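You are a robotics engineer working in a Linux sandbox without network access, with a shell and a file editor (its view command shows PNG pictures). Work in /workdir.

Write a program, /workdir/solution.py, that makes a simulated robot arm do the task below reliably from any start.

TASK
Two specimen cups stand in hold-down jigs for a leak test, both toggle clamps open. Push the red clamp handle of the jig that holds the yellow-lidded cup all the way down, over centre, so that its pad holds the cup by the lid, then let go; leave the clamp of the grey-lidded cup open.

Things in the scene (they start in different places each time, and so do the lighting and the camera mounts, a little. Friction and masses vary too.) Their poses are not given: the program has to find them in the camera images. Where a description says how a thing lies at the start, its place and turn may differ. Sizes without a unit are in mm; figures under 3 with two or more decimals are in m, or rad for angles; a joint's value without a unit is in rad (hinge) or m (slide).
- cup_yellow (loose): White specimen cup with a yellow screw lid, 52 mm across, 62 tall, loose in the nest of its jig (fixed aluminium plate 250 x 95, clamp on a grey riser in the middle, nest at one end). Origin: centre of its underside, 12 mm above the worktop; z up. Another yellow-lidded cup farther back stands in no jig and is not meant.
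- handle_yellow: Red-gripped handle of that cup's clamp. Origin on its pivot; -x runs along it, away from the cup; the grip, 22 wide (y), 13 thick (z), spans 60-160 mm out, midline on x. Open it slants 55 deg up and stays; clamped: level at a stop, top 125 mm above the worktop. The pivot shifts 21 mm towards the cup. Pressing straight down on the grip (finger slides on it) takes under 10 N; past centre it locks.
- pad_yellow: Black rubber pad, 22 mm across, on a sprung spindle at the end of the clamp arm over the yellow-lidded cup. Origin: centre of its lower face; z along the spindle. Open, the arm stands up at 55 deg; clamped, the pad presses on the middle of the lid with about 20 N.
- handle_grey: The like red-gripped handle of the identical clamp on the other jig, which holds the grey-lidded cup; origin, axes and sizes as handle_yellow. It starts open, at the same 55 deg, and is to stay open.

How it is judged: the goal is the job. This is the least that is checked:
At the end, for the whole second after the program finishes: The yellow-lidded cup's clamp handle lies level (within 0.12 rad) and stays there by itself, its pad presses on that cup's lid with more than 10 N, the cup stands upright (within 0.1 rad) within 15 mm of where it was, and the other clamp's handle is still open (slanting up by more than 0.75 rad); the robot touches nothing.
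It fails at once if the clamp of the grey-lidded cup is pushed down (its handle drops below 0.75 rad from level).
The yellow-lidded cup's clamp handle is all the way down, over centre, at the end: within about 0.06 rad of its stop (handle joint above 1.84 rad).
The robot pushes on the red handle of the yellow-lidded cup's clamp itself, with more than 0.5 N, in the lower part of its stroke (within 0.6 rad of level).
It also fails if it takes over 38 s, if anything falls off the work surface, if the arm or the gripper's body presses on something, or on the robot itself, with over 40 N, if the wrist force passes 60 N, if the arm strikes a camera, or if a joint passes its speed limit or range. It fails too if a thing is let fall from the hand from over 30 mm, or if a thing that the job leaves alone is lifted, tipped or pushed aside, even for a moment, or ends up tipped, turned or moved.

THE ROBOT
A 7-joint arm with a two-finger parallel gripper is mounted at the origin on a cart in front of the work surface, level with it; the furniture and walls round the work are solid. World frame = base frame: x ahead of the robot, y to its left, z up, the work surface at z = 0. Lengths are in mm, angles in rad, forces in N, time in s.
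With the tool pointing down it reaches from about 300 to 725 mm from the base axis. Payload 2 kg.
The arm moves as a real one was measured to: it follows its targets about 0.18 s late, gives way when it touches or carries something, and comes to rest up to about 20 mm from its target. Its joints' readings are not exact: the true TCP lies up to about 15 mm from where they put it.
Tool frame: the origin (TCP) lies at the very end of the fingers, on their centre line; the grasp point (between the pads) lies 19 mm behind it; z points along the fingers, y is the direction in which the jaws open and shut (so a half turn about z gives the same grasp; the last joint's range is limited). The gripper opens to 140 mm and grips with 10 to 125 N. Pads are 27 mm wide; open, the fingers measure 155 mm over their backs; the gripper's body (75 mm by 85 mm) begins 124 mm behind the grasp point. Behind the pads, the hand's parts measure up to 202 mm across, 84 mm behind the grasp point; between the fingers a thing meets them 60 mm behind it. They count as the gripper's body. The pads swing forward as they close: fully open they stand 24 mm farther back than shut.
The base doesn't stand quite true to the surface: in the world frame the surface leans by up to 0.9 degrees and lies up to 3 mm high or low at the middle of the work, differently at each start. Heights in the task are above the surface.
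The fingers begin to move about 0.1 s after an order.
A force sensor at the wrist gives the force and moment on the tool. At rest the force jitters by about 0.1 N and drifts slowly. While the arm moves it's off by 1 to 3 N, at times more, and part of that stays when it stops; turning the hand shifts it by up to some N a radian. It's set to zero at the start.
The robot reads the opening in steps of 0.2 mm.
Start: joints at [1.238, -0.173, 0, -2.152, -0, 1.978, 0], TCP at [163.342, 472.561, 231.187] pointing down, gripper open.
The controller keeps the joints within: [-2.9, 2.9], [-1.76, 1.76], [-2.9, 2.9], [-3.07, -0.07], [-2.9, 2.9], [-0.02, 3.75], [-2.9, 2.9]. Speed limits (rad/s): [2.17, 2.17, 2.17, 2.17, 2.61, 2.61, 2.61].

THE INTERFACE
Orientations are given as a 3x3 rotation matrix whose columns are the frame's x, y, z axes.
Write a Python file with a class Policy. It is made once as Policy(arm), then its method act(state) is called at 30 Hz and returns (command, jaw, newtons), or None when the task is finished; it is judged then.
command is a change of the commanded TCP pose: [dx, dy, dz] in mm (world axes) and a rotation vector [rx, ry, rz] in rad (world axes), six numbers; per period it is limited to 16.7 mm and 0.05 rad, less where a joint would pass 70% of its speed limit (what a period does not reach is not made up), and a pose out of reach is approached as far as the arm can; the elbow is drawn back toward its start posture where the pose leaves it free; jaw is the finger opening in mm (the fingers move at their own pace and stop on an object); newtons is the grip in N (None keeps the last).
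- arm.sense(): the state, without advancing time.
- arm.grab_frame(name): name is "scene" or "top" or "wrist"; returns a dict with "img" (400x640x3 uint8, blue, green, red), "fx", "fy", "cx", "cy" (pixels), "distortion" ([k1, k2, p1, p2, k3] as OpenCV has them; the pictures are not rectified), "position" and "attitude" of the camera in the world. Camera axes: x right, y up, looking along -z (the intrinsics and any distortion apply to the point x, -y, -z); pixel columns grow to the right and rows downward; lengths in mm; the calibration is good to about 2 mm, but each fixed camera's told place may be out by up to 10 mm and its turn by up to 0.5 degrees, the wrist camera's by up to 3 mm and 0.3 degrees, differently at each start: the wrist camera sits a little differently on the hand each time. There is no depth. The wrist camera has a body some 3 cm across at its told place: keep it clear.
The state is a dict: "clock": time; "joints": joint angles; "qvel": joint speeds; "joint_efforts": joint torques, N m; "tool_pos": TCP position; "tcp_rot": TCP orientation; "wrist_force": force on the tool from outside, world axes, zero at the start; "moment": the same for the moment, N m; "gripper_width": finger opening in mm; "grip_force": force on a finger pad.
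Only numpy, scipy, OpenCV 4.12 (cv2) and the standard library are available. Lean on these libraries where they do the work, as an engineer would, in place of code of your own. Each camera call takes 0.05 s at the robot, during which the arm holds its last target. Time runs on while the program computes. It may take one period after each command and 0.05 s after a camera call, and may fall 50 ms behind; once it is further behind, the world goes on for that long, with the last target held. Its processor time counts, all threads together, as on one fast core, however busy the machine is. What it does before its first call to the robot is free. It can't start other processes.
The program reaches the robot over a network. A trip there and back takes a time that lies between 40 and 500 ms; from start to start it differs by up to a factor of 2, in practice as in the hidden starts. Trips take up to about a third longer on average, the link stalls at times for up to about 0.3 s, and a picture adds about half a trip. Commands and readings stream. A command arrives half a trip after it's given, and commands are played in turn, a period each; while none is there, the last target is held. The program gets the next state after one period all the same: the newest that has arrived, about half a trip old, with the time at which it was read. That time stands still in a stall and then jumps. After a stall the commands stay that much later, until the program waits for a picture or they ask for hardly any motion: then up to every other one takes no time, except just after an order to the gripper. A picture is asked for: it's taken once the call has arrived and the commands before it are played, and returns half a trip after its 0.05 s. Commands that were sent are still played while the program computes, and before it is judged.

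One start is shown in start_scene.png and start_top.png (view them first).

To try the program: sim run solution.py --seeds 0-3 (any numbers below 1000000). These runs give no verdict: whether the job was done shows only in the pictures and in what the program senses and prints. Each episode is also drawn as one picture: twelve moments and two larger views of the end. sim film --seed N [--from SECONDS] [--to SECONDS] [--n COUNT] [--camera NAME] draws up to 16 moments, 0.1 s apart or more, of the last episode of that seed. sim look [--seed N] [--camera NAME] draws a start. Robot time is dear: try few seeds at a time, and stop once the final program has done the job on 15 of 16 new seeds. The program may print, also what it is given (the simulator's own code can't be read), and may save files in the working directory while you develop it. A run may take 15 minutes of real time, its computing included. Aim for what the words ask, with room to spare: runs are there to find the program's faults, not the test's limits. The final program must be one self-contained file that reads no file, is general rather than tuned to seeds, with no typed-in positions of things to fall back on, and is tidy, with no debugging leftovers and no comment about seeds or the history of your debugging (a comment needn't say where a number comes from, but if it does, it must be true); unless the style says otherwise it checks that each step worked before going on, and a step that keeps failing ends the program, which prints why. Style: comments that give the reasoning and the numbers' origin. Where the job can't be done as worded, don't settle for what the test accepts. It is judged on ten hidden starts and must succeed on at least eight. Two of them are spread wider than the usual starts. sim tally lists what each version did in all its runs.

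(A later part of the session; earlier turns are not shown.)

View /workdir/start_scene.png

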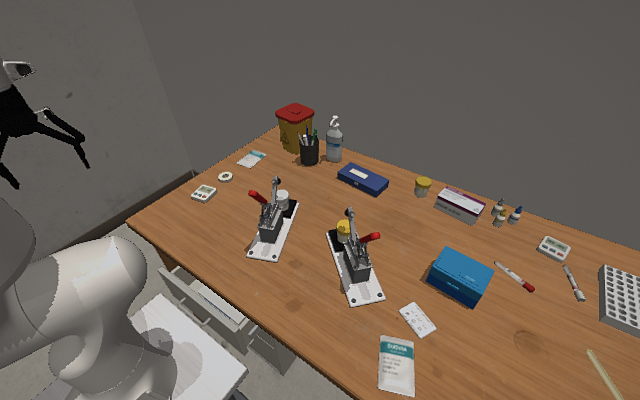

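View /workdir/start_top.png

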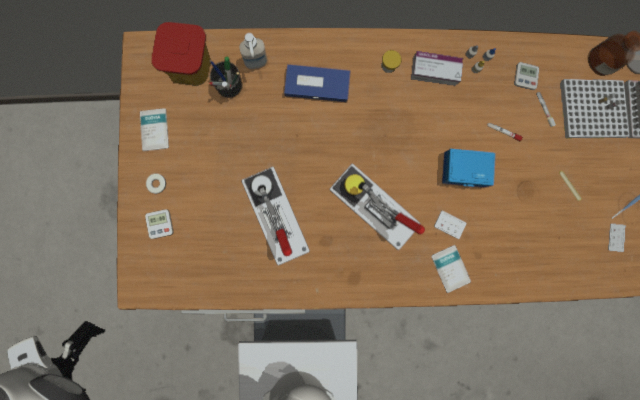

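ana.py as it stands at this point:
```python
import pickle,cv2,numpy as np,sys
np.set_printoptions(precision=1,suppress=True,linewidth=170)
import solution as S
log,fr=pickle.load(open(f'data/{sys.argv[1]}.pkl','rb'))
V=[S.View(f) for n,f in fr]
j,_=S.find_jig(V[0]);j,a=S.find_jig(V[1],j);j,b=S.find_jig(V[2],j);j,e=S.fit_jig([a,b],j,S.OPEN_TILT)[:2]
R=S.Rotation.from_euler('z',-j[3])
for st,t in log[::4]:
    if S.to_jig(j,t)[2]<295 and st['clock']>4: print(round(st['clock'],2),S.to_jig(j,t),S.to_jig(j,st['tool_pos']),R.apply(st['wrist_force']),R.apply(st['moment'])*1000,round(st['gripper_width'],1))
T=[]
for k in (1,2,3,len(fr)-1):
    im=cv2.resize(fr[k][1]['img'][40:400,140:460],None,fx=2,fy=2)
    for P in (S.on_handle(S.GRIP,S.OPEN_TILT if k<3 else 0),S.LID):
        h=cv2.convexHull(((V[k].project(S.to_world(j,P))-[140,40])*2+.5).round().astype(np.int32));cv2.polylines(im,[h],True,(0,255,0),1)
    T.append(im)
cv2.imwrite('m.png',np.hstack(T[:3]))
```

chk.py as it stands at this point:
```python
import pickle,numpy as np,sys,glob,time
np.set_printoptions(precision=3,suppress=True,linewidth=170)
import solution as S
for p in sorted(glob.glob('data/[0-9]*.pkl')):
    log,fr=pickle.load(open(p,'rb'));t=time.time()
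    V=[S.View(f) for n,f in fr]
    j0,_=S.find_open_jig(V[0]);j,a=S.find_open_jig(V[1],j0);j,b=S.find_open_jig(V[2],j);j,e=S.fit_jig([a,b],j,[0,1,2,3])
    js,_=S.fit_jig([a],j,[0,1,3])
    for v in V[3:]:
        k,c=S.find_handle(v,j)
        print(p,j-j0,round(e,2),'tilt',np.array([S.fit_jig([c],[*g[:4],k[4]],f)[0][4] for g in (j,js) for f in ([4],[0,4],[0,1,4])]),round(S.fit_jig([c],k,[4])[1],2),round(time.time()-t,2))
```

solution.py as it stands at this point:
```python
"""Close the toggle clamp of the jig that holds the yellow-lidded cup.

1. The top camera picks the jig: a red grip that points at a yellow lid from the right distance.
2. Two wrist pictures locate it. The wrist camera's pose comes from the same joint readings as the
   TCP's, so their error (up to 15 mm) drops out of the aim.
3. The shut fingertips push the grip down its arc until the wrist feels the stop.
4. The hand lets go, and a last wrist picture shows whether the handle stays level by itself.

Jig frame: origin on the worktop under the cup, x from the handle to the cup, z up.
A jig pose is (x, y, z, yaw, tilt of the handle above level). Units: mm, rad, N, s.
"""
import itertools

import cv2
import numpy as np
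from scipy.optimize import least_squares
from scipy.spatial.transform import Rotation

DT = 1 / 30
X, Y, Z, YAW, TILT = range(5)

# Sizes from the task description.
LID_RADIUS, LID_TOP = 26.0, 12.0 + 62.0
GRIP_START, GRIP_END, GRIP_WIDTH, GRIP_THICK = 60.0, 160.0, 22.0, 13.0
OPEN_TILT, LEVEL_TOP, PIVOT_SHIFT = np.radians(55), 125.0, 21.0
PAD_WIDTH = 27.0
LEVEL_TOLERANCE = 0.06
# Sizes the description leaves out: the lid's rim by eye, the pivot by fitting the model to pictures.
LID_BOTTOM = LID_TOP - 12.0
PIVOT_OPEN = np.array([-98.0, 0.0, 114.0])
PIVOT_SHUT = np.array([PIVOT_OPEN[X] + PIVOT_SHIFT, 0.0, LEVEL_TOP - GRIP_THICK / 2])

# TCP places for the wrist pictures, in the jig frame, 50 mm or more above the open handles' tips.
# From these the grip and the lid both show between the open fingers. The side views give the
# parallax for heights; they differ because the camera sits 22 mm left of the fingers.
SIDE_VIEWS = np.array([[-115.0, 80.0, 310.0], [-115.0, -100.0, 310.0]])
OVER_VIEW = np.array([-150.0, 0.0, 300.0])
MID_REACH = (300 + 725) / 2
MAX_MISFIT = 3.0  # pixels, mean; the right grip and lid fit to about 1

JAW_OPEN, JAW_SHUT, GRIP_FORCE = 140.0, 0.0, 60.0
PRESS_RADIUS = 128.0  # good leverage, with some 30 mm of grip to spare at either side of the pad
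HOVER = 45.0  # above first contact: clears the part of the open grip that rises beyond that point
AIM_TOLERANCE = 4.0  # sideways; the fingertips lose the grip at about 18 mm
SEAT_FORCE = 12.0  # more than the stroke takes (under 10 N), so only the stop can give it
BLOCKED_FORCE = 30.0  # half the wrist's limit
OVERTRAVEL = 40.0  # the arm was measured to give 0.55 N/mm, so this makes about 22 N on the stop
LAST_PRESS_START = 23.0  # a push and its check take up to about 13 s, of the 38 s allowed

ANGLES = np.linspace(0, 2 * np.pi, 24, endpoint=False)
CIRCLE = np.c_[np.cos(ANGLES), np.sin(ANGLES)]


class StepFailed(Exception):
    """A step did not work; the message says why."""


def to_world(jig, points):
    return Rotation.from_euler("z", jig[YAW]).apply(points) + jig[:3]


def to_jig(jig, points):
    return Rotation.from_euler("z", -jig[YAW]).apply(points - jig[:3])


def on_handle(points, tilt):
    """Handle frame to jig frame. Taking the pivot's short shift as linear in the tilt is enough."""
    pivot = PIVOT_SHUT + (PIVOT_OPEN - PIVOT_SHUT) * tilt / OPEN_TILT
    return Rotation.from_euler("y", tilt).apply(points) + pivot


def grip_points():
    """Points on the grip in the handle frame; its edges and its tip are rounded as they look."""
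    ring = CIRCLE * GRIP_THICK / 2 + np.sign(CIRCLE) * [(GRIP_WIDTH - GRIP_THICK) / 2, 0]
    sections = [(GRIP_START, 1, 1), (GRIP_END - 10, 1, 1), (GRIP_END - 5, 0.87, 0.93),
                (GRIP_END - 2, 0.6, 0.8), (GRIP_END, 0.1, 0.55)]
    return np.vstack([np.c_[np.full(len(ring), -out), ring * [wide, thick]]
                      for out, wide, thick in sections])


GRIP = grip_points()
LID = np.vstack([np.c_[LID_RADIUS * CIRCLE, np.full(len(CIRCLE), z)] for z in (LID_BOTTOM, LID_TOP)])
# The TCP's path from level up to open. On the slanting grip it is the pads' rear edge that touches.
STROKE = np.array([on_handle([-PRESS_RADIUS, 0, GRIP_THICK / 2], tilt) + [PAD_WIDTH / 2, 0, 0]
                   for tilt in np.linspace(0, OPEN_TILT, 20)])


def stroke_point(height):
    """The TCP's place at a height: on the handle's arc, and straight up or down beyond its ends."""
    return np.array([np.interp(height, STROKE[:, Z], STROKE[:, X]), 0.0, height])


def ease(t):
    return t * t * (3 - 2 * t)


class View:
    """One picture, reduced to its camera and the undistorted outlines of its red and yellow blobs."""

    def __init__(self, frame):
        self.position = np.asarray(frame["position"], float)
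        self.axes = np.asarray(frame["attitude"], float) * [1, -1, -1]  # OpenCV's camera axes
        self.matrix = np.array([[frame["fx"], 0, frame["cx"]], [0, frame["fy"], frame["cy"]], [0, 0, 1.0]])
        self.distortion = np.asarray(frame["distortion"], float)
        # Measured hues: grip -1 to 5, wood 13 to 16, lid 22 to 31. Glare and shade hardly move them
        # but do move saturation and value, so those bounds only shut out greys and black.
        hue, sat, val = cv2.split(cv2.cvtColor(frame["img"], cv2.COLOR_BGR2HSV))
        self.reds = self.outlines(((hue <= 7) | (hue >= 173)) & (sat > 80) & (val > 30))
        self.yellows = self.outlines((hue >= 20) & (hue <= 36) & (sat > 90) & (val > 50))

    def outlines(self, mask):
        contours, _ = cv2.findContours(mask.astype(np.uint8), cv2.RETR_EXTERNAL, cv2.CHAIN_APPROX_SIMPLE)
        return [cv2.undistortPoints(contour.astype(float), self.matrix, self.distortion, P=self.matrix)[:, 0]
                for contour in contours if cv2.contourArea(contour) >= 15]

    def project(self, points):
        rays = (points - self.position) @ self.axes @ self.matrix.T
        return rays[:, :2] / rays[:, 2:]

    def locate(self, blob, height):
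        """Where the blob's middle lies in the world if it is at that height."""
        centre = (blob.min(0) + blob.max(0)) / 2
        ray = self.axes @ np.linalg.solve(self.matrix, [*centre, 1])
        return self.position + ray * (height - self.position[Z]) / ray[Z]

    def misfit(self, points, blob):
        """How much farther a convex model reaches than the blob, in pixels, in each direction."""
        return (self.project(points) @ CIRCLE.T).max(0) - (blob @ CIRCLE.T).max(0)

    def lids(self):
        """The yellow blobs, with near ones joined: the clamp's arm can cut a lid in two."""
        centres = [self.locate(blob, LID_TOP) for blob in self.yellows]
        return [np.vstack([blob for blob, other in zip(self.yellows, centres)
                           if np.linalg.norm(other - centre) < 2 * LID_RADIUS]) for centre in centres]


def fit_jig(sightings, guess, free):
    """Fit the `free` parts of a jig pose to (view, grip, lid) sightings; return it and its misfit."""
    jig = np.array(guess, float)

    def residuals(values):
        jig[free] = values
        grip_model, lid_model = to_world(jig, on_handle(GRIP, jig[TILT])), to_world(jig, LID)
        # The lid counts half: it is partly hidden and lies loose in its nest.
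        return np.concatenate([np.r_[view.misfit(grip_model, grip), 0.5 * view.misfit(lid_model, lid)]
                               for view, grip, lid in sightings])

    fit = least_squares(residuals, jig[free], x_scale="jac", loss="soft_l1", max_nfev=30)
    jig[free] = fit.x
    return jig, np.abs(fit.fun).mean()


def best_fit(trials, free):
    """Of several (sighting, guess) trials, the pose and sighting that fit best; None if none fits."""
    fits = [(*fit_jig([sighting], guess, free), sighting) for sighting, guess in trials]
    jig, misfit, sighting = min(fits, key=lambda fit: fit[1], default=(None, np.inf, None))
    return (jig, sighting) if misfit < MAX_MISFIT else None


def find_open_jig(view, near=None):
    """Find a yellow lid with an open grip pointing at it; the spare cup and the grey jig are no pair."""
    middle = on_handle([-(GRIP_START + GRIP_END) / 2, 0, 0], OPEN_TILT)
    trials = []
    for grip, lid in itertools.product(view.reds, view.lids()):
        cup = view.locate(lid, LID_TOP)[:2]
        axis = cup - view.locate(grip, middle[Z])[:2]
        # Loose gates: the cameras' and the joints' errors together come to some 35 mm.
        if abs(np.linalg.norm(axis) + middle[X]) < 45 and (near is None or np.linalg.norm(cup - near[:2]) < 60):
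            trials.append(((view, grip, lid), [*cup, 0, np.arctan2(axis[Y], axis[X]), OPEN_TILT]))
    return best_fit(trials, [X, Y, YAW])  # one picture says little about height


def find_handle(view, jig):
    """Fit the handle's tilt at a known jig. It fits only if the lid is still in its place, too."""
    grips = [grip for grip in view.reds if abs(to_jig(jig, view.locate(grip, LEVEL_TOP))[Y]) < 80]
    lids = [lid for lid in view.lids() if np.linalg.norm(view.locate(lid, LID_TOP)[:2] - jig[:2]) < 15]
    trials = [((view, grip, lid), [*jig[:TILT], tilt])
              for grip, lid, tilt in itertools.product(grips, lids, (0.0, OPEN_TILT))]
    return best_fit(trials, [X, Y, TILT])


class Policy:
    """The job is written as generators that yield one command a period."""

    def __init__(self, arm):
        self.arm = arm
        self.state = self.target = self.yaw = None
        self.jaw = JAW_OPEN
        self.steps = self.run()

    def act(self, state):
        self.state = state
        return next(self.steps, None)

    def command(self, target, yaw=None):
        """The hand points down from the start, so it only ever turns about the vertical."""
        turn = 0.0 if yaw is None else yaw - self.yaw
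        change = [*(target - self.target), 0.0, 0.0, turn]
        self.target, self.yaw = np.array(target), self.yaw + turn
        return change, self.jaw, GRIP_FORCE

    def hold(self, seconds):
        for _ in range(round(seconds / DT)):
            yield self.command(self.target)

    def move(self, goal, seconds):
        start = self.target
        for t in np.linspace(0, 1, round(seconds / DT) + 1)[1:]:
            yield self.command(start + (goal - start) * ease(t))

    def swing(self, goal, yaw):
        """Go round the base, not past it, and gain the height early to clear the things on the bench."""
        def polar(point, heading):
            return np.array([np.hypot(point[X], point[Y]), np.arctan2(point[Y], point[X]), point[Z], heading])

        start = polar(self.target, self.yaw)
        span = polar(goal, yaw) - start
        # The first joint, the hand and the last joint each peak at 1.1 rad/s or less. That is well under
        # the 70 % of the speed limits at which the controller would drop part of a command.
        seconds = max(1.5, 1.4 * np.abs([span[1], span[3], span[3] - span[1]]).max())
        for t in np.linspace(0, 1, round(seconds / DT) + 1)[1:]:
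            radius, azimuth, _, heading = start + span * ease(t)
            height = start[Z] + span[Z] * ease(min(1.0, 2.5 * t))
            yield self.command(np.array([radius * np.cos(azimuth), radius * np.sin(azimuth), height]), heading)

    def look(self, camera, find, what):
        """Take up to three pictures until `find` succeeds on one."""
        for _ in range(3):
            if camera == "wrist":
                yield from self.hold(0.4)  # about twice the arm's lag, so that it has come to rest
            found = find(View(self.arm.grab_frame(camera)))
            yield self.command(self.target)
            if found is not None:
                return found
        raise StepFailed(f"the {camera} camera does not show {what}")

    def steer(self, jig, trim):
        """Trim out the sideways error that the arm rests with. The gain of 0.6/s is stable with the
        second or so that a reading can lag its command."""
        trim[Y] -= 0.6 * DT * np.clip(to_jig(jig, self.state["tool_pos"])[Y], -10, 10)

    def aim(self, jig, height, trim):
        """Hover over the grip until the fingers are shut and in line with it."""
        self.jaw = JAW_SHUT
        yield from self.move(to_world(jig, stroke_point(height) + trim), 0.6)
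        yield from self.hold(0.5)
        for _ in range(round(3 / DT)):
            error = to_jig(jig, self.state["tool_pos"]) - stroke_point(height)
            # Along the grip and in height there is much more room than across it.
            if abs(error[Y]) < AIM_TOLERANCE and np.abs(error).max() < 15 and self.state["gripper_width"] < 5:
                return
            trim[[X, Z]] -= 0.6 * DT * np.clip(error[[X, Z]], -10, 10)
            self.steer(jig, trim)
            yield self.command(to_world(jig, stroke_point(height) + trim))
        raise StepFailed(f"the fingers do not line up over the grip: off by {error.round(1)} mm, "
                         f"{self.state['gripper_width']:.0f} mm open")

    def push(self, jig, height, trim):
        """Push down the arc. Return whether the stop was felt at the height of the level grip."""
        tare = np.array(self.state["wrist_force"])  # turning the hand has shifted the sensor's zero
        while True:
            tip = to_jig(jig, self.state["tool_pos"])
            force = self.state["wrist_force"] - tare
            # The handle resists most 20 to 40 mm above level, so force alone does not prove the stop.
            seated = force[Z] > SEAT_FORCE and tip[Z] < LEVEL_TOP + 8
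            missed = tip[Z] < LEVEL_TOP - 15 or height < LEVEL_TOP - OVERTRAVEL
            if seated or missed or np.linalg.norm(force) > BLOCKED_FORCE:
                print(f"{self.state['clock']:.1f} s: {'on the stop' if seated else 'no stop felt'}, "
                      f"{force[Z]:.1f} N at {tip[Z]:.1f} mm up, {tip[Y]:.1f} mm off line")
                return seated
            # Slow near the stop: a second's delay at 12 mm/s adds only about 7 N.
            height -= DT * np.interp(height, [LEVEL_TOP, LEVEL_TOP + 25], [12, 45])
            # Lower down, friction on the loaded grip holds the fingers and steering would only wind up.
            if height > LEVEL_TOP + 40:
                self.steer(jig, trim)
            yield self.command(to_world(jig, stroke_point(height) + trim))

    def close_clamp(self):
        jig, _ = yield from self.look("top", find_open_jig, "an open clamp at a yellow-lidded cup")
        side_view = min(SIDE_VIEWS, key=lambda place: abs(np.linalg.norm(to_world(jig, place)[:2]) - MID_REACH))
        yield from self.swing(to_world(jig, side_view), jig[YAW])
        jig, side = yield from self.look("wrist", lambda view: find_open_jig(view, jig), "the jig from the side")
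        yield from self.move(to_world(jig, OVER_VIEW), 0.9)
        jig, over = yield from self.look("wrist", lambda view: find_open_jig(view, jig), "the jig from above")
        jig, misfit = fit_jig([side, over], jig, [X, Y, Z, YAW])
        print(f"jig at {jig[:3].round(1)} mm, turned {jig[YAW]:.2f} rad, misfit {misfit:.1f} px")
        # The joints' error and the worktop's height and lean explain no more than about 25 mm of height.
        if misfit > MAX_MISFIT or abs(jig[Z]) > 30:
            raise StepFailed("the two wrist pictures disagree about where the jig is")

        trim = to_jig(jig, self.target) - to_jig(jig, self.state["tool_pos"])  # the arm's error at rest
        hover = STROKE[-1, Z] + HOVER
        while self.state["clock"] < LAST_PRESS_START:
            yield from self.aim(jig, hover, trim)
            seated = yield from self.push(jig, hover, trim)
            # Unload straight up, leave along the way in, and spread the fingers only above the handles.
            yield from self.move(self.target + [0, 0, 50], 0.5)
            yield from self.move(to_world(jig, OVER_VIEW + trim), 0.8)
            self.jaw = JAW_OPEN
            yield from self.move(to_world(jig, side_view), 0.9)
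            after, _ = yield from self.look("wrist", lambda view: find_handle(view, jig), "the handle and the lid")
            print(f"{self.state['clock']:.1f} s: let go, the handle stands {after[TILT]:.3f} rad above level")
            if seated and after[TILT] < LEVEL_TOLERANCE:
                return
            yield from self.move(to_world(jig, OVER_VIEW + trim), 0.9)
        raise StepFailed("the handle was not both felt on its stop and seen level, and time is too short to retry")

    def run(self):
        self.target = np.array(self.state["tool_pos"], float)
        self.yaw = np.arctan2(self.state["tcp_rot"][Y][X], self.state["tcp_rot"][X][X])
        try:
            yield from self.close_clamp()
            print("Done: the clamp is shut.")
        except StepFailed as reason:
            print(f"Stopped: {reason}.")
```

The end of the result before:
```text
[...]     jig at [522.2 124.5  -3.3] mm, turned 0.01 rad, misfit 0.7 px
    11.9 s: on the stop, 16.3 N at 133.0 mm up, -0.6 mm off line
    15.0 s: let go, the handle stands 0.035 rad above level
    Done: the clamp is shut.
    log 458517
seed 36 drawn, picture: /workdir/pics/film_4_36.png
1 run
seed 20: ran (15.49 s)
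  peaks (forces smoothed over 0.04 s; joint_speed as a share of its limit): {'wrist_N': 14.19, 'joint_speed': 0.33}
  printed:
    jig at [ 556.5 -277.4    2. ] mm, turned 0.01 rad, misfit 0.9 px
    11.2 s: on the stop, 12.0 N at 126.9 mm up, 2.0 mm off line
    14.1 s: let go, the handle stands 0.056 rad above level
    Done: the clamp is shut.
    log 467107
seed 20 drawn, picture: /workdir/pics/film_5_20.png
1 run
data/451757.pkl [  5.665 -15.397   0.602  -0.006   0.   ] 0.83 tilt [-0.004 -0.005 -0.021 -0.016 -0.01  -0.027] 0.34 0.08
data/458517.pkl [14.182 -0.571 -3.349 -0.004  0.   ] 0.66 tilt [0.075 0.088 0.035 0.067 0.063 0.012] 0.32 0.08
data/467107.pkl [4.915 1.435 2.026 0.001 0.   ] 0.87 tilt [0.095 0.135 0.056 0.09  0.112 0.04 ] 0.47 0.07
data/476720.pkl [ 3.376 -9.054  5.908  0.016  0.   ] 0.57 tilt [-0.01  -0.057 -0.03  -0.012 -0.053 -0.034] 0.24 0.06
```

```bash
cd /workdir; sed -i 's/^j,_=S.find_jig.*/j,_=S.find_open_jig(V[0]);j,a=S.find_open_jig(V[1],j);j,b=S.find_open_jig(V[2],j);j,e=S.fit_jig([a,b],j,[0,1,2,3])/; s/log\[::4\]/log[::6]/' ana.py; python3 ana.py 467107 | cut -c1-80; cp m.png m1.png; python3 ana.py 458517| cut -c1-80; python3 -c "
import cv2,numpy as np
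cv2.imwrite('m.png',np.vstack([cv2.imread('m1.png'),cv2.imread('m.png')]))"
```

View /workdir/m.png

View /workdir/pics/film_4_36.png

```text
5.18 [-145.9   -6.7  283.1] [-158.3   10.3  297.1] [ 5.2 -2.1 -0.3] [-40.1  27.1
5.39 [-143.5  -11.2  270.5] [-156.2    7.8  294.7] [ 4.8 -2.4  0.3] [-14.9  43.1
5.59 [-143.1  -12.   268.3] [-152.5    1.7  282.5] [ 4.7 -2.4  0.4] [-36.5  23.9
5.79 [-143.1  -12.   268.3] [-150.8   -2.5  270. ] [ 4.8 -2.2 -0.3] [-61.7  14.3
5.99 [-143.1  -12.   268.3] [-150.5   -2.9  268.3] [ 5.  -2.1  0.1] [-22.2  18.9
6.18 [-143.1  -11.7  259.3] [-150.4   -2.7  268.9] [ 5.2 -2.3  0.1] [-32.1  23.3
6.38 [-143.1  -11.3  250.3] [-150.2   -2.7  268.1] [ 4.7 -2.1  0.5] [-37.9  18.4
6.58 [-143.1  -11.1  241.3] [-150.1   -2.3  260.5] [ 5.3 -3.2 -0.8] [-28.6  24.2
6.79 [-143.1  -10.8  232.3] [-150.1   -2.   250.1] [ 5.  -1.8 -0.1] [-35.3  22.1
6.99 [-143.1  -10.6  223.3] [-150.1   -1.7  240.9] [ 4.9 -2.3  0.6] [-31.6  20.2
7.19 [-153.6  -10.4  214.3] [-150.1   -1.4  232. ] [ 6.1 -2.   0.3] [-34.2  25.2
7.39 [-161.6  -10.2  205.3] [-152.6   -1.6  222.4] [ 5.4 -1.7  0.2] [ -2.1   3. 
7.59 [-167.8   -9.9  196.3] [-157.4   -3.7  213.5] [ 5.8 -2.   2.2] [188.4 -80.2
7.79 [-172.6   -9.4  187.3] [-164.    -4.4  204.7] [ 5.3 -1.4  2.9] [ 62.8  68.1
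7.99 [-176.4   -8.8  178.3] [-170.4   -4.5  195.1] [ 5.2 -2.   2.1] [-92.4 -60.6
8.19 [-179.2   -8.3  169.3] [-174.4   -4.5  184.9] [ 6.3 -2.5  0.7] [-192.4 -243
8.39 [-181.2   -8.1  160.3] [-177.3   -4.3  175.5] [ 6.2 -2.2  0.7] [-189.8 -287
8.59 [-182.4   -8.1  151.3] [-181.3   -2.9  166.3] [ 5.6 -2.5  0.1] [-180.6 -290
8.78 [-182.9   -8.1  143.1] [-182.5   -3.   160.6] [ 5.3 -2.5  3.2] [-46.9 -65.2
8.99 [-182.9   -8.1  136.8] [-183.4   -3.   155.4] [ 5.2 -2.4  4.5] [-87.5  -8.1
9.19 [-182.7   -8.1  132.1] [-184.3   -2.9  149.9] [ 5.9 -2.5  3.5] [-263.3 -110
9.39 [-182.3   -8.1  128.4] [-185.1   -2.8  144.5] [ 5.8 -3.   2.6] [-449.3 -219
9.58 [-182.    -8.1  125.6] [-187.7   -0.4  136.8] [ 4.6 -2.8  0.5] [ -4.3  57.6
9.79 [-182.    -8.1  123.2] [-189.4    2.2  129.6] [ 4.8 -2.2  0.1] [-21.4  30.4
9.99 [-182.    -8.1  120.8] [-189.3    2.1  128.2] [ 4.4 -1.7  2.1] [155.5 273.9
10.19 [-182.    -8.1  118.4] [-189.3    2.1  128.1] [ 4.  -1.5  3.3] [216.3 375.
10.39 [-182.    -8.1  116. ] [-189.3    2.1  127.9] [ 3.6 -1.2  5.2] [338.9 541.
10.59 [-182.    -8.1  113.6] [-189.3    2.1  127.6] [ 3.1 -1.   6.7] [454.5 702.
10.79 [-182.    -8.1  111.2] [-189.3    2.1  127.4] [ 2.6 -0.5  8.3] [583.9 874.
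10.99 [-182.    -8.1  108.8] [-189.3    2.   127.2] [ 2.  -0.3  9.9] [ 699.  104
11.19 [-182.    -8.1  107.5] [-189.4    2.   126.9] [ 1.5  0.1 11.8] [ 833.4 121
11.39 [-182.    -8.1  129.3] [-189.4    2.   126.7] [ 1.   0.3 13.4] [ 955.1 138
11.59 [-182.    -8.1  154.4] [-189.2    1.9  127.2] [0.9 0.6 9.3] [1049.9 1486.2
11.79 [-179.    -8.1  167.5] [-187.3    0.8  131.7] [ 5.1 -1.5 -0.7] [-12.5  46.
11.98 [-166.4   -8.1  210.9] [-184.9   -1.1  146.1] [ 4.9 -2.3 -0.4] [-30.6  56.
12.19 [-151.3   -8.1  263.4] [-180.7   -0.7  168.1] [ 5.1 -2.1 -2.2] [ -8.8 121.
4.64 [-153.2   -2.4  286.1] [-145.4    5.7  302.2] [-1.8  0.9 -0.3] [14.6 79.8  
4.84 [-156.2   -5.   271.4] [-147.4    3.2  298.9] [-2.4  0.9  0.2] [42.4 51.9 1
5.05 [-156.7   -5.4  268.8] [-151.1   -1.2  284. ] [-1.6  1.1 -0.7] [49.2 43.  1
5.25 [-156.7   -5.4  268.8] [-154.1   -4.6  269. ] [-2.5  0.1 -0.8] [34.7 51.5 1
5.44 [-156.7   -5.4  268.8] [-155.3   -6.4  266.2] [-1.8  0.5  0.1] [46.1 56.9 1
5.64 [-156.4   -4.6  268.9] [-155.1   -6.6  267.5] [-2.   0.8 -0. ] [52.2 56.8 1
5.84 [-156.1   -3.8  268.9] [-155.2   -6.5  267.7] [-2.2  0.9 -0.2] [52.8 58.  1
6.04 [-155.8   -3.1  268.8] [-155.5   -6.3  267.8] [-2.2  0.7 -0.1] [51.4 61.5  
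6.25 [-155.4   -2.4  268.8] [-155.6   -5.5  268.1] [-1.9  0.8 -0.1] [53.7 54.9  
6.45 [-155.1   -1.8  268.7] [-155.6   -4.7  268.4] [-2.4  0.9  0.2] [50.5 61.7 1
6.63 [-154.7   -1.2  268.6] [-155.6   -4.1  268.6] [-2.   0.9 -0.2] [52.6 58.8 1
6.84 [-154.7   -0.8  259.6] [-155.5   -3.5  268.8] [-2.2  0.9  0.1] [41.5 67.  1
7.04 [-154.7   -0.4  250.6] [-155.5   -3.   268.9] [-2.2  0.8 -0.2] [45.4 65.2  
7.23 [-154.7   -0.1  241.6] [-155.1   -2.3  266.7] [-2.2  0.6  0.1] [50.9 65.1 1
7.45 [-154.7    0.1  232.6] [-155.6   -2.   257.7] [-1.3  0.7 -0.3] [45.  69.6 1
7.65 [-154.7    0.4  223.6] [-156.3   -1.8  248.7] [-2.4  1.1  0.2] [40.  75.3 1
7.85 [-165.2    0.6  214.6] [-157.    -1.6  240.2] [-2.2  1.3  0.3] [40.4 79.8  
8.04 [-173.1    0.8  205.6] [-157.    -1.5  232.4] [-2.   0.6  1.2] [10.6  2.7 1
8.24 [-179.3    0.9  196.6] [-157.8   -0.8  225.7] [-1.5  0.6  2.4] [-47.1 -27.7
8.45 [-184.2    0.9  187.6] [-164.4    0.3  214.5] [-1.1  0.1  2. ] [-64.9  79.6
8.64 [-188.     0.8  178.6] [-171.6    0.6  204.4] [-1.6  0.9  2.2] [-24.6 -77.6
8.85 [-190.8    0.8  169.6] [-176.3    0.8  194. ] [-0.7  0.9  0.4] [  30.6 -412
9.04 [-192.8    0.7  160.6] [-180.1    0.9  185. ] [-0.3  1.3  0.3] [  59.4 -331
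9.24 [-194.     0.7  151.6] [-185.1    0.8  175.3] [-1.2  0.1 -0. ] [  69.6 -156
9.45 [-194.5    0.7  143.4] [-187.1    0.9  168. ] [-1.9  0.7  4. ] [-38.8 -52.4
9.64 [-194.5    0.7  137.2] [-188.2    1.1  162.6] [-1.5  0.3  4.5] [-68.6  51.1
9.85 [-194.2    0.7  132.4] [-189.8    1.2  154.6] [-1.1  0.6  2.8] [  47.2 -138
10.05 [-193.9    0.7  128.7] [-192.3    0.8  146. ] [-1.4  0.4 -0.1] [42.2 63.1 
10.24 [-193.6    0.7  125.9] [-197.1   -0.7  138.2] [-1.9  0.8  0.1] [ 25.4 102.
10.43 [-193.6    0.7  123.5] [-197.6   -0.8  134.6] [-3.6  0.4  4. ] [-152.9  60
10.64 [-193.6    0.7  121.1] [-197.6   -0.8  134.6] [-4.   0.3  4.1] [-173.8  71
10.85 [-193.6    0.7  118.7] [-197.6   -0.8  134.4] [-4.7 -0.   6.2] [-258.5  96
11.05 [-193.6    0.7  116.3] [-197.6   -0.7  134.1] [-5.6 -0.4  8. ] [-349.1 120
11.23 [-193.6    0.7  113.9] [-197.6   -0.7  133.9] [-6.1 -0.6  9.7] [-429.8 143
11.44 [-193.6    0.7  111.5] [-197.6   -0.7  133.6] [-7.  -1.  11.8] [-523.3 168
11.65 [-193.6    0.7  109.1] [-197.6   -0.7  133.3] [-7.3 -1.2 13.5] [-620.9 194
11.84 [-193.6    0.7  106.7] [-197.7   -0.6  133.1] [-8.2 -1.3 15.5] [-713.6 217
11.95 [-193.6    0.7  119.3] [-197.7   -0.6  132.9] [-8.7 -1.4 16.4] [-761.8 230
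12.24 [-193.6    0.7  147.6] [-197.7   -0.6  132.6] [-9.7 -1.8 19.1] [-894.4 267
12.45 [-192.8    0.7  159.2] [-197.7   -0.6  132.5] [-9.8 -1.9 19.2] [-926.8 272
12.64 [-182.9    0.7  193.8] [-197.1   -0.6  135.3] [-2.6  0.  -0.2] [ 30.7 104.
12.85 [-167.7    0.7  246.6] [-192.9    0.7  144.1] [-2.4  0.9 -0.3] [28.8 87.7 
13.05 [-155.2    0.7  290.3] [-189.1    1.   160.3] [-2.3  1.8 -2. ] [  9.2 160.
```

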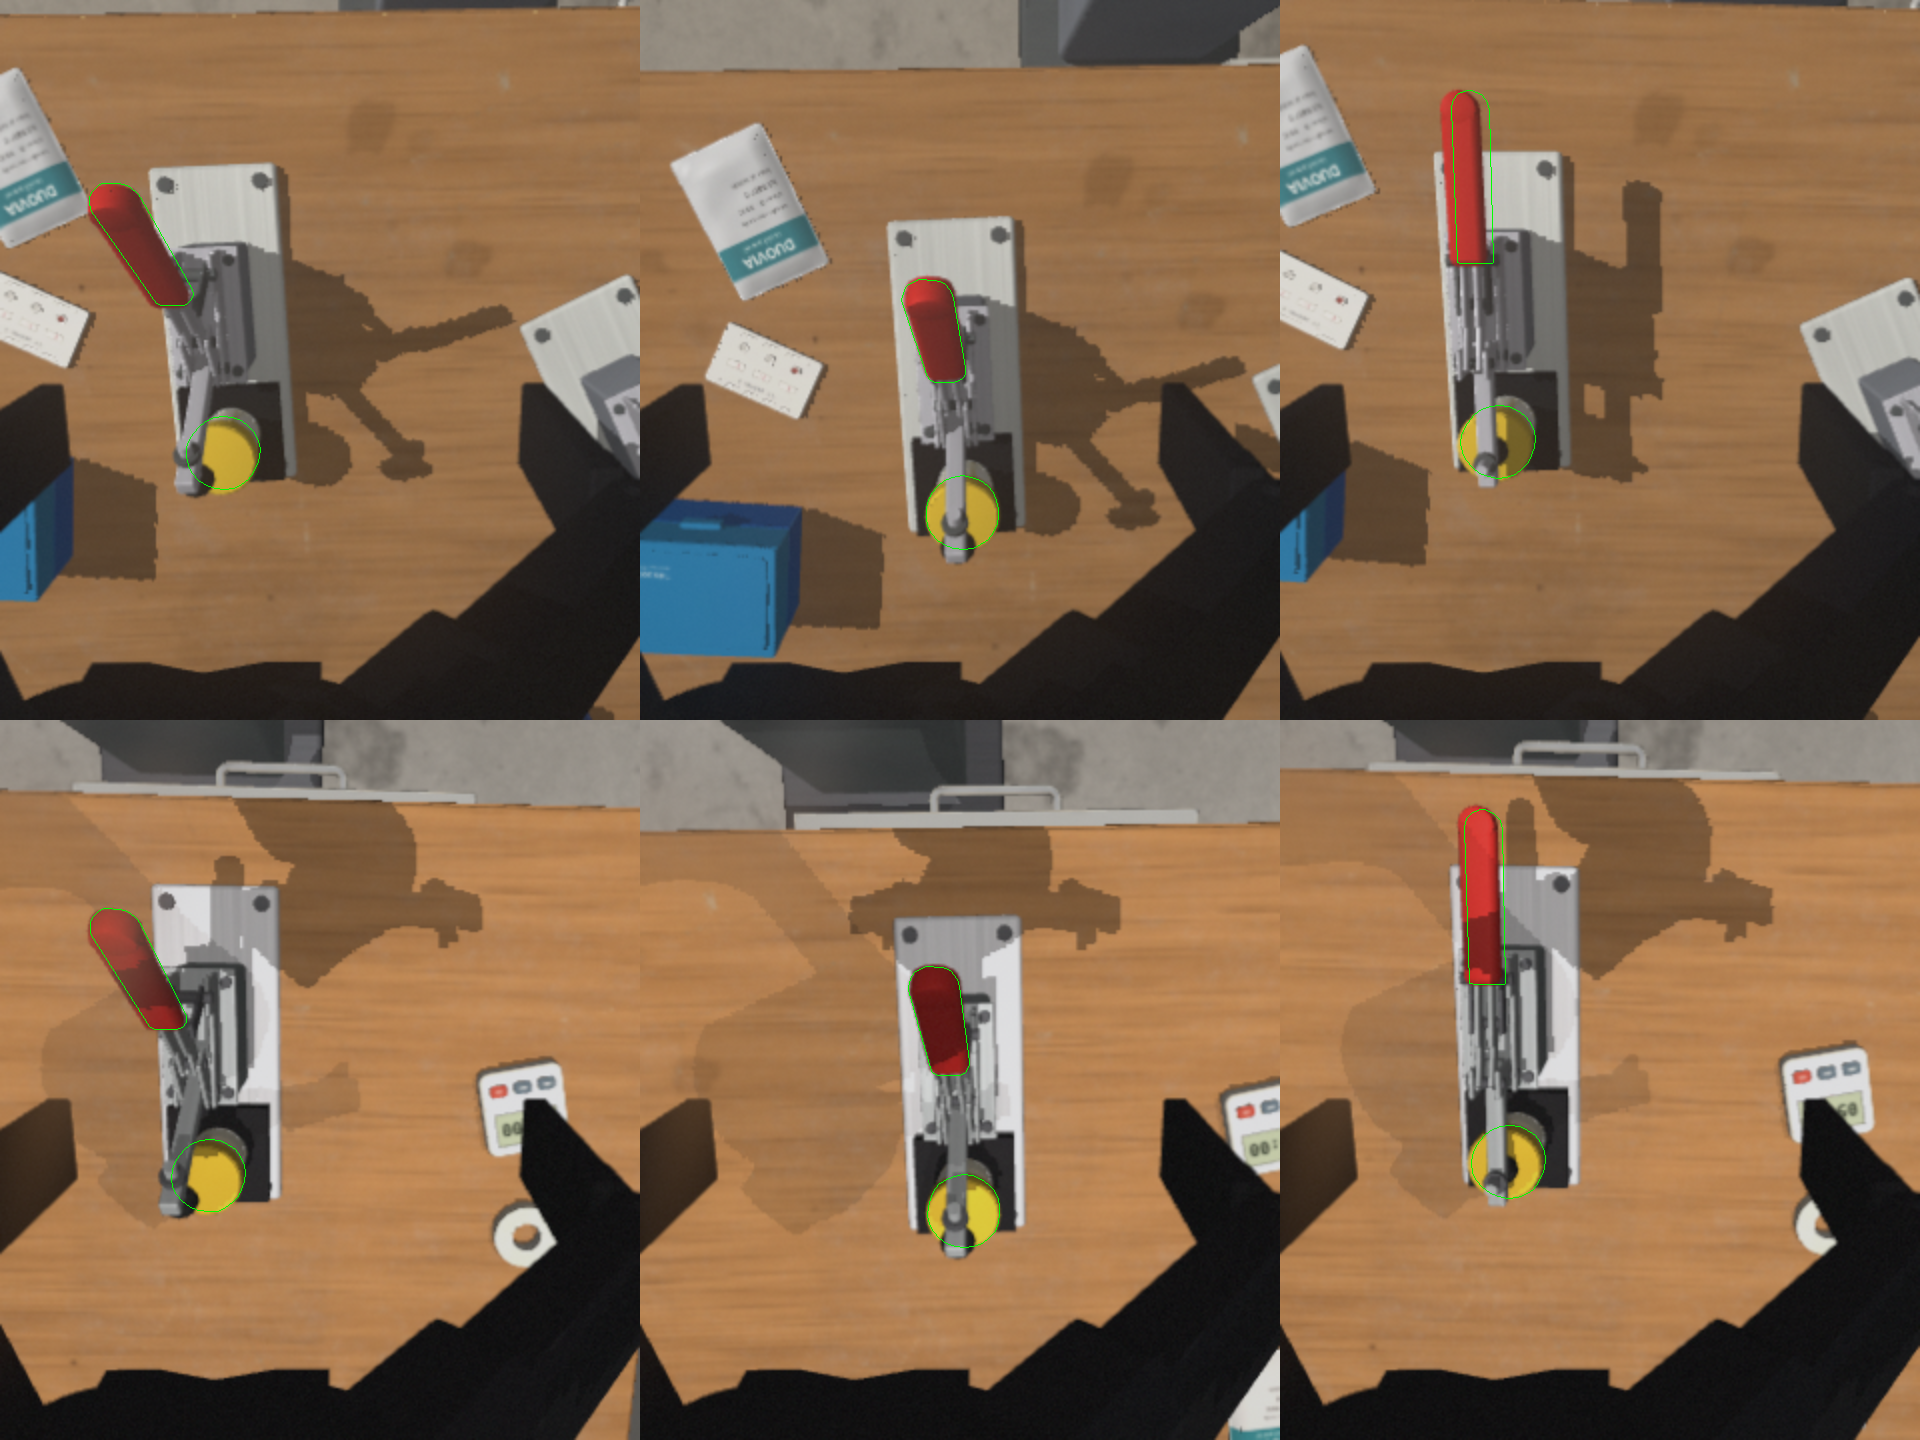

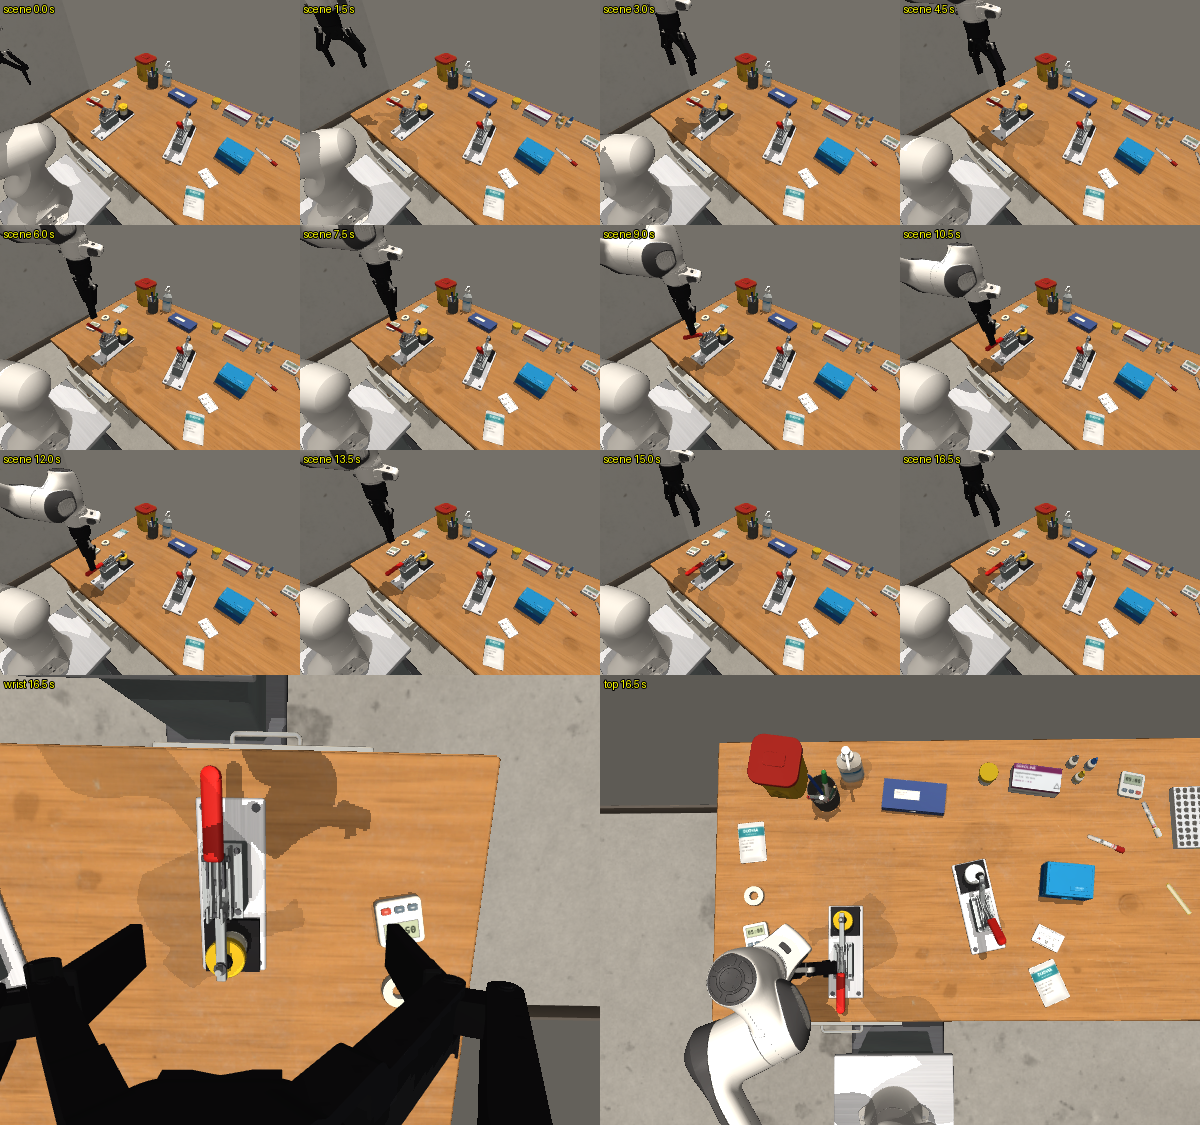

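```bash
cd /workdir; sed -i 's/for f in (\[4\],\[0,4\],\[0,1,4\])/for f in ([0,1,4],[0,1,3,4],[0,1,2,3,4])/' chk.py; python3 chk.py
```

```text
data/451757.pkl [  5.665 -15.397   0.602  -0.006   0.   ] 0.83 tilt [-0.021 -0.02  -0.077 -0.027 -0.02  -0.077] 0.34 0.1
data/458517.pkl [14.182 -0.571 -3.349 -0.004  0.   ] 0.66 tilt [0.035 0.031 0.021 0.012 0.031 0.021] 0.32 0.1
data/467107.pkl [4.915 1.435 2.026 0.001 0.   ] 0.87 tilt [ 0.056  0.012 -0.013  0.04   0.012 -0.013] 0.47 0.09
data/476720.pkl [ 3.376 -9.054  5.908  0.016  0.   ] 0.57 tilt [-0.03  -0.03  -0.053 -0.034 -0.03  -0.053] 0.24 0.09
```

```bash
cd /workdir; python3 - <<'E'
s=open('solution.py').read()
def r(a,b):
    global s
    assert a in s,a
    s=s.replace(a,b)
r("    return best_fit(trials, [X, Y, TILT])","    # The yaw is left free, since from the side a small error in it would read as tilt.\n    return best_fit(trials, [X, Y, YAW, TILT])")
r("LEVEL_TOLERANCE = 0.06\n","")
r("OVERTRAVEL = 40.0  # the arm was measured to give 0.55 N/mm, so this makes about 22 N on the stop\n",
"""OVERTRAVEL = 45.0  # the arm's measured stiffness is some 0.55 N/mm, so this makes 25 N on the stop
# The stop is felt within about 10 mm of where the pictures put it; the handle's own resistance
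# peaks some 30 mm above the stop. This band tells the two apart.
STOP_BAND = 16.0
# The force shows that the stop was reached, the picture that the handle has not sprung back.
# It reads the tilt to about 0.03 rad.
LEVEL_TOLERANCE = 0.08
""")
r("            # The handle resists most 20 to 40 mm above level, so force alone does not prove the stop.\n","")
r("tip[Z] < LEVEL_TOP + 8","tip[Z] < LEVEL_TOP + STOP_BAND")
r("tip[Z] < LEVEL_TOP - 15","tip[Z] < LEVEL_TOP - STOP_BAND")
r('print(f"jig at {jig[:3].round(1)} mm, turned','print(f"jig at ({jig[X]:.0f}, {jig[Y]:.0f}, {jig[Z]:.0f}) mm, turned')
open('solution.py','w').write(s)
r("            if seated or missed or","            if height < 150 and not hasattr(self,'cut'):\n                self.cut=1; yield from self.hold(1); print('cut',to_jig(jig,self.state['tool_pos'])); return True\n            if seated or missed or")
open('dev.py','w').write(s+open('tail.py').read())
E
sim run dev.py --seeds 26
```

```text
seed 26: ran (24.17 s)
  peaks (forces smoothed over 0.04 s; joint_speed as a share of its limit): {'wrist_N': 15.21, 'joint_speed': 0.35}
  printed:
    jig at (701, 54, -3) mm, turned 0.04 rad, misfit 0.6 px
    cut [-191.25290791    0.38762791  155.7960965 ]
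    12.3 s: let go, the handle stands 0.113 rad above level
    19.7 s: on the stop, 12.1 N at 127.4 mm up, -1.1 mm off line
    22.7 s: let go, the handle stands -0.031 rad above level
    Done: the clamp is shut.
    log 452243
seed 26 drawn, picture: /workdir/pics/film_6_26.png
1 run
```

```bash
cd /workdir; python3 ana.py 452243 | cut -c1-80; sim film --seed 26 --from 7 --to 22 --n 16
```

View /workdir/m.png

```text
4.72 [-148.3   -7.6  294.2] [-165.6   27.6  299.7] [-0.4 -0.1 -0. ] [ 6.2 69.4 -
4.92 [-142.1  -20.7  278.7] [-165.7   27.7  299.6] [-0.2  0.  -0.5] [38.8 37.7 -
5.12 [-138.8  -27.8  270.3] [-166.1   21.5  294.3] [-0.3  0.1 -0.3] [48.2 62.3  
5.32 [-138.8  -27.8  270.3] [-163.6    8.5  281.5] [-0.1 -0.7 -0.1] [-17.6  74.4
5.52 [-138.8  -27.8  270.3] [-161.2   -0.6  271.1] [-0.5 -0.8  0. ] [-58.3  50.3
5.72 [-138.8  -27.7  265.8] [-160.8   -0.3  269.8] [-0.5 -0.5 -0.1] [13.1 65.8  
5.92 [-138.8  -27.8  256.8] [-160.8    0.6  269.8] [-0.3 -0.3  0. ] [21.  63.2  
6.12 [-138.8  -27.8  247.8] [-160.2    0.3  267.9] [-0.3 -0.4 -0.1] [18.2 57.5  
6.32 [-138.8  -27.8  238.8] [-160.3    0.1  259.5] [-0.1 -0.1  0.6] [14.  69.6  
6.52 [-138.8  -27.8  229.8] [-160.3   -0.1  249.7] [0.3 0.2 0.4] [16.4 59.1  0.6
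6.72 [-144.4  -27.8  220.8] [-160.3   -0.3  240.6] [-0.6 -0.1 -0. ] [20.5 62.9 1
6.92 [-153.5  -27.8  211.8] [-160.3   -0.5  231.7] [-0.4 -0.2 -0.3] [19.1 66.   
7.12 [-160.5  -27.7  202.8] [-160.7   -0.4  223.7] [ 1.2 -0.1  2.8] [ 13.3 -33.6
7.32 [-166.   -27.7  193.8] [-165.6   -0.1  213.5] [-0.2 -0.7  1.5] [-21.6  42.3
7.52 [-170.3  -27.7  184.8] [-173.3   -0.1  204. ] [ 0.3 -0.6  2.1] [-65.7 -18.5
7.72 [-173.6  -27.7  175.8] [-178.6   -0.   194.1] [1.2 0.2 0.8] [ -81.9 -218.1 
7.92 [-175.9  -27.7  166.8] [-182.2    0.   184. ] [ 1.2 -0.2 -0.1] [ -75.2 -383
8.12 [-177.6  -27.7  157.8] [-186.     0.2  174.2] [ 0.6 -0.2  0.4] [ -12.  -210
8.31 [-178.2  -27.7  151.8] [-189.2    0.3  165.8] [ 0.7 -0.6  2.1] [ -29.2 -158
8.51 [-178.2  -27.7  151.8] [-190.3    0.4  160.7] [ 0.2 -0.2  3.9] [ 3.4 19.2  
8.72 [-178.2  -27.7  151.8] [-191.2    0.4  156.2] [ 0.2 -0.3  3.9] [ 20.1 -64.6
8.92 [-178.2  -27.7  151.8] [-191.3    0.4  155.8] [ 0.3 -0.4  3.9] [ 38. -40.  
9.11 [-178.2  -27.7  151.8] [-191.3    0.4  155.8] [ 0.3 -0.3  3.8] [ 43.  -48.3
9.32 [-178.2  -27.7  154.2] [-191.3    0.4  155.8] [ 0.3 -0.3  3.8] [ 47.9 -47.8
9.51 [-178.2  -27.7  179.3] [-191.3    0.4  155.8] [ 0.4 -0.3  3.7] [ 60.2 -44. 
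9.72 [-178.2  -27.7  201.2] [-190.9    0.4  156.7] [-0.6 -0.   2.3] [ 26.3 173.4
9.92 [-173.5  -27.7  213.1] [-190.3    0.4  170. ] [-0.2 -0.3 -1.3] [ 7.  63.9  
10.12 [-159.8  -27.7  246. ] [-194.3    0.4  191.6] [ 0.3 -0.4  1.2] [ 14.5 120.
10.32 [-144.8  -27.7  282. ] [-192.5    0.4  206.1] [ 0.3 -1.1 -1.4] [ 14.6 145.
13.47 [-137.7  -27.7  283.8] [-147.3   -3.8  300. ] [-0.3  0.8 -0.1] [112.6  96.
13.67 [-138.7  -27.7  271.4] [-151.5   -2.1  297.5] [-0.6 -0.2  0.2] [43.9 79.6 
13.87 [-138.8  -27.7  270.3] [-153.1   -2.1  284.2] [ 0.1 -0.7 -0.3] [-14.3  37.
14.07 [-138.8  -27.7  270.3] [-155.    -2.2  269.7] [-1.1 -0.2 -0.8] [32.3 61.2 
14.27 [-138.8  -27.6  268.8] [-155.9   -2.2  266.3] [-0.  -0.  -0.2] [20.5 38.6 
14.47 [-138.8  -27.4  259.8] [-155.7   -2.2  267.1] [-0.5 -0.5 -0. ] [ 8.2 47.6 
14.67 [-138.8  -27.1  250.8] [-155.5   -2.2  266.5] [-0.5 -0.5  0.3] [25.3 45.4 
14.87 [-138.8  -26.8  241.8] [-155.8   -2.2  259.2] [-0.4 -1.2  0.1] [ 5.4 52.4 
15.07 [-138.8  -26.6  232.8] [-156.8   -2.2  250.1] [ 0.1 -0.5 -0.2] [12.8 57.1 
15.26 [-140.7  -26.3  223.8] [-157.6   -2.2  242. ] [-0.5 -0.4 -0.8] [18.1 59.9 
15.47 [-150.7  -26.1  214.8] [-158.6   -2.2  233.4] [ 0.4 -0.2  0.6] [ 8.5 60.7 
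15.67 [-158.4  -25.8  205.8] [-160.3   -2.2  224.5] [-0.6 -0.6  0.8] [17.9 46.1 
15.87 [-164.3  -25.5  196.8] [-165.4   -2.4  212.1] [-0.6 -0.3 -0.1] [10.3 24.3 
16.06 [-169.   -25.2  187.8] [-172.3   -2.4  202.4] [-0.7 -0.1  0. ] [17.4 40.3 
16.25 [-172.6  -25.   178.8] [-178.8   -2.1  194.6] [-0.1 -0.9  0.4] [14.9 50.8 
16.47 [-175.3  -24.7  169.8] [-184.6   -1.8  185.1] [-0.4 -0.6 -0.2] [19.4 56.7 
16.67 [-177.1  -24.7  160.8] [-188.6   -1.5  175.7] [-1.  -0.1  0.5] [20.  47.8 
16.87 [-178.2  -24.7  151.8] [-191.5   -1.3  167.4] [-0.7 -0.3  1.6] [-10.6 101.
17.06 [-178.5  -24.7  143.9] [-192.4   -1.3  163.5] [-0.2 -0.6  4.3] [ -8.  273.
17.27 [-178.5  -24.7  138. ] [-193.6   -1.3  157.7] [-0.5 -0.5  4.1] [ -7.7 288.
17.47 [-178.2  -24.7  133.4] [-194.8   -1.2  151.3] [-0.2 -0.2  3.2] [ 3.8 68.7 
17.67 [-177.9  -24.7  129.9] [-195.8   -1.2  145.4] [ 0.6 -0.7  1.4] [  13.3 -18
17.87 [-177.7  -24.7  127.2] [-198.3   -1.2  138.2] [-0.2 -0.2 -0.4] [11.6 99.2 
18.07 [-177.7  -24.7  124.8] [-200.1   -1.2  132. ] [-0.2 -0.1 -0.3] [12.9 77.7 
18.26 [-177.7  -24.7  122.4] [-199.7   -1.1  129.4] [-0.5 -0.2  0. ] [18.3 57.9 
18.46 [-177.7  -24.7  120. ] [-199.7   -1.1  128.8] [-1.3 -0.4  2.1] [-22.8 363.
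18.67 [-177.7  -24.7  117.6] [-199.7   -1.1  128.6] [-1.7 -0.4  3.6] [-29.2 541.
18.87 [-177.7  -24.7  115.2] [-199.7   -1.1  128.4] [-2.2 -0.5  5.3] [-42.7 722.
19.07 [-177.7  -24.7  112.8] [-199.8   -1.1  128.1] [-2.7 -0.5  6.9] [-58.3 918.
19.26 [-177.7  -24.7  110.4] [-199.8   -1.1  127.9] [-3.3 -0.7  8.5] [ -74.4 111
19.46 [-177.7  -24.7  108. ] [-199.8   -1.1  127.6] [-4.  -0.5 10. ] [ -86.5 130
19.66 [-177.7  -24.7  106.7] [-199.8   -1.1  127.4] [-4.5 -0.7 11.9] [-101.5 149
19.87 [-177.7  -24.7  128.5] [-199.8   -1.1  127.1] [-5.1 -0.9 13.3] [-116.3 169
20.06 [-177.7  -24.7  153.6] [-199.9   -1.1  127. ] [-5.4 -0.8 14.4] [-125.6 181
20.27 [-174.6  -24.7  166.9] [-199.4   -1.1  129. ] [-0.6 -0.6  0.6] [  1.6 245.
20.47 [-162.1  -24.7  211.2] [-195.8   -0.6  138. ] [-0.6 -0.7 -0.3] [18.6 79.7 
20.67 [-146.9  -24.7  264.7] [-193.3   -0.5  153.8] [-0.9 -0.3 -0.8] [  3.9 148.
picture: /workdir/pics/part_0_26.png
```

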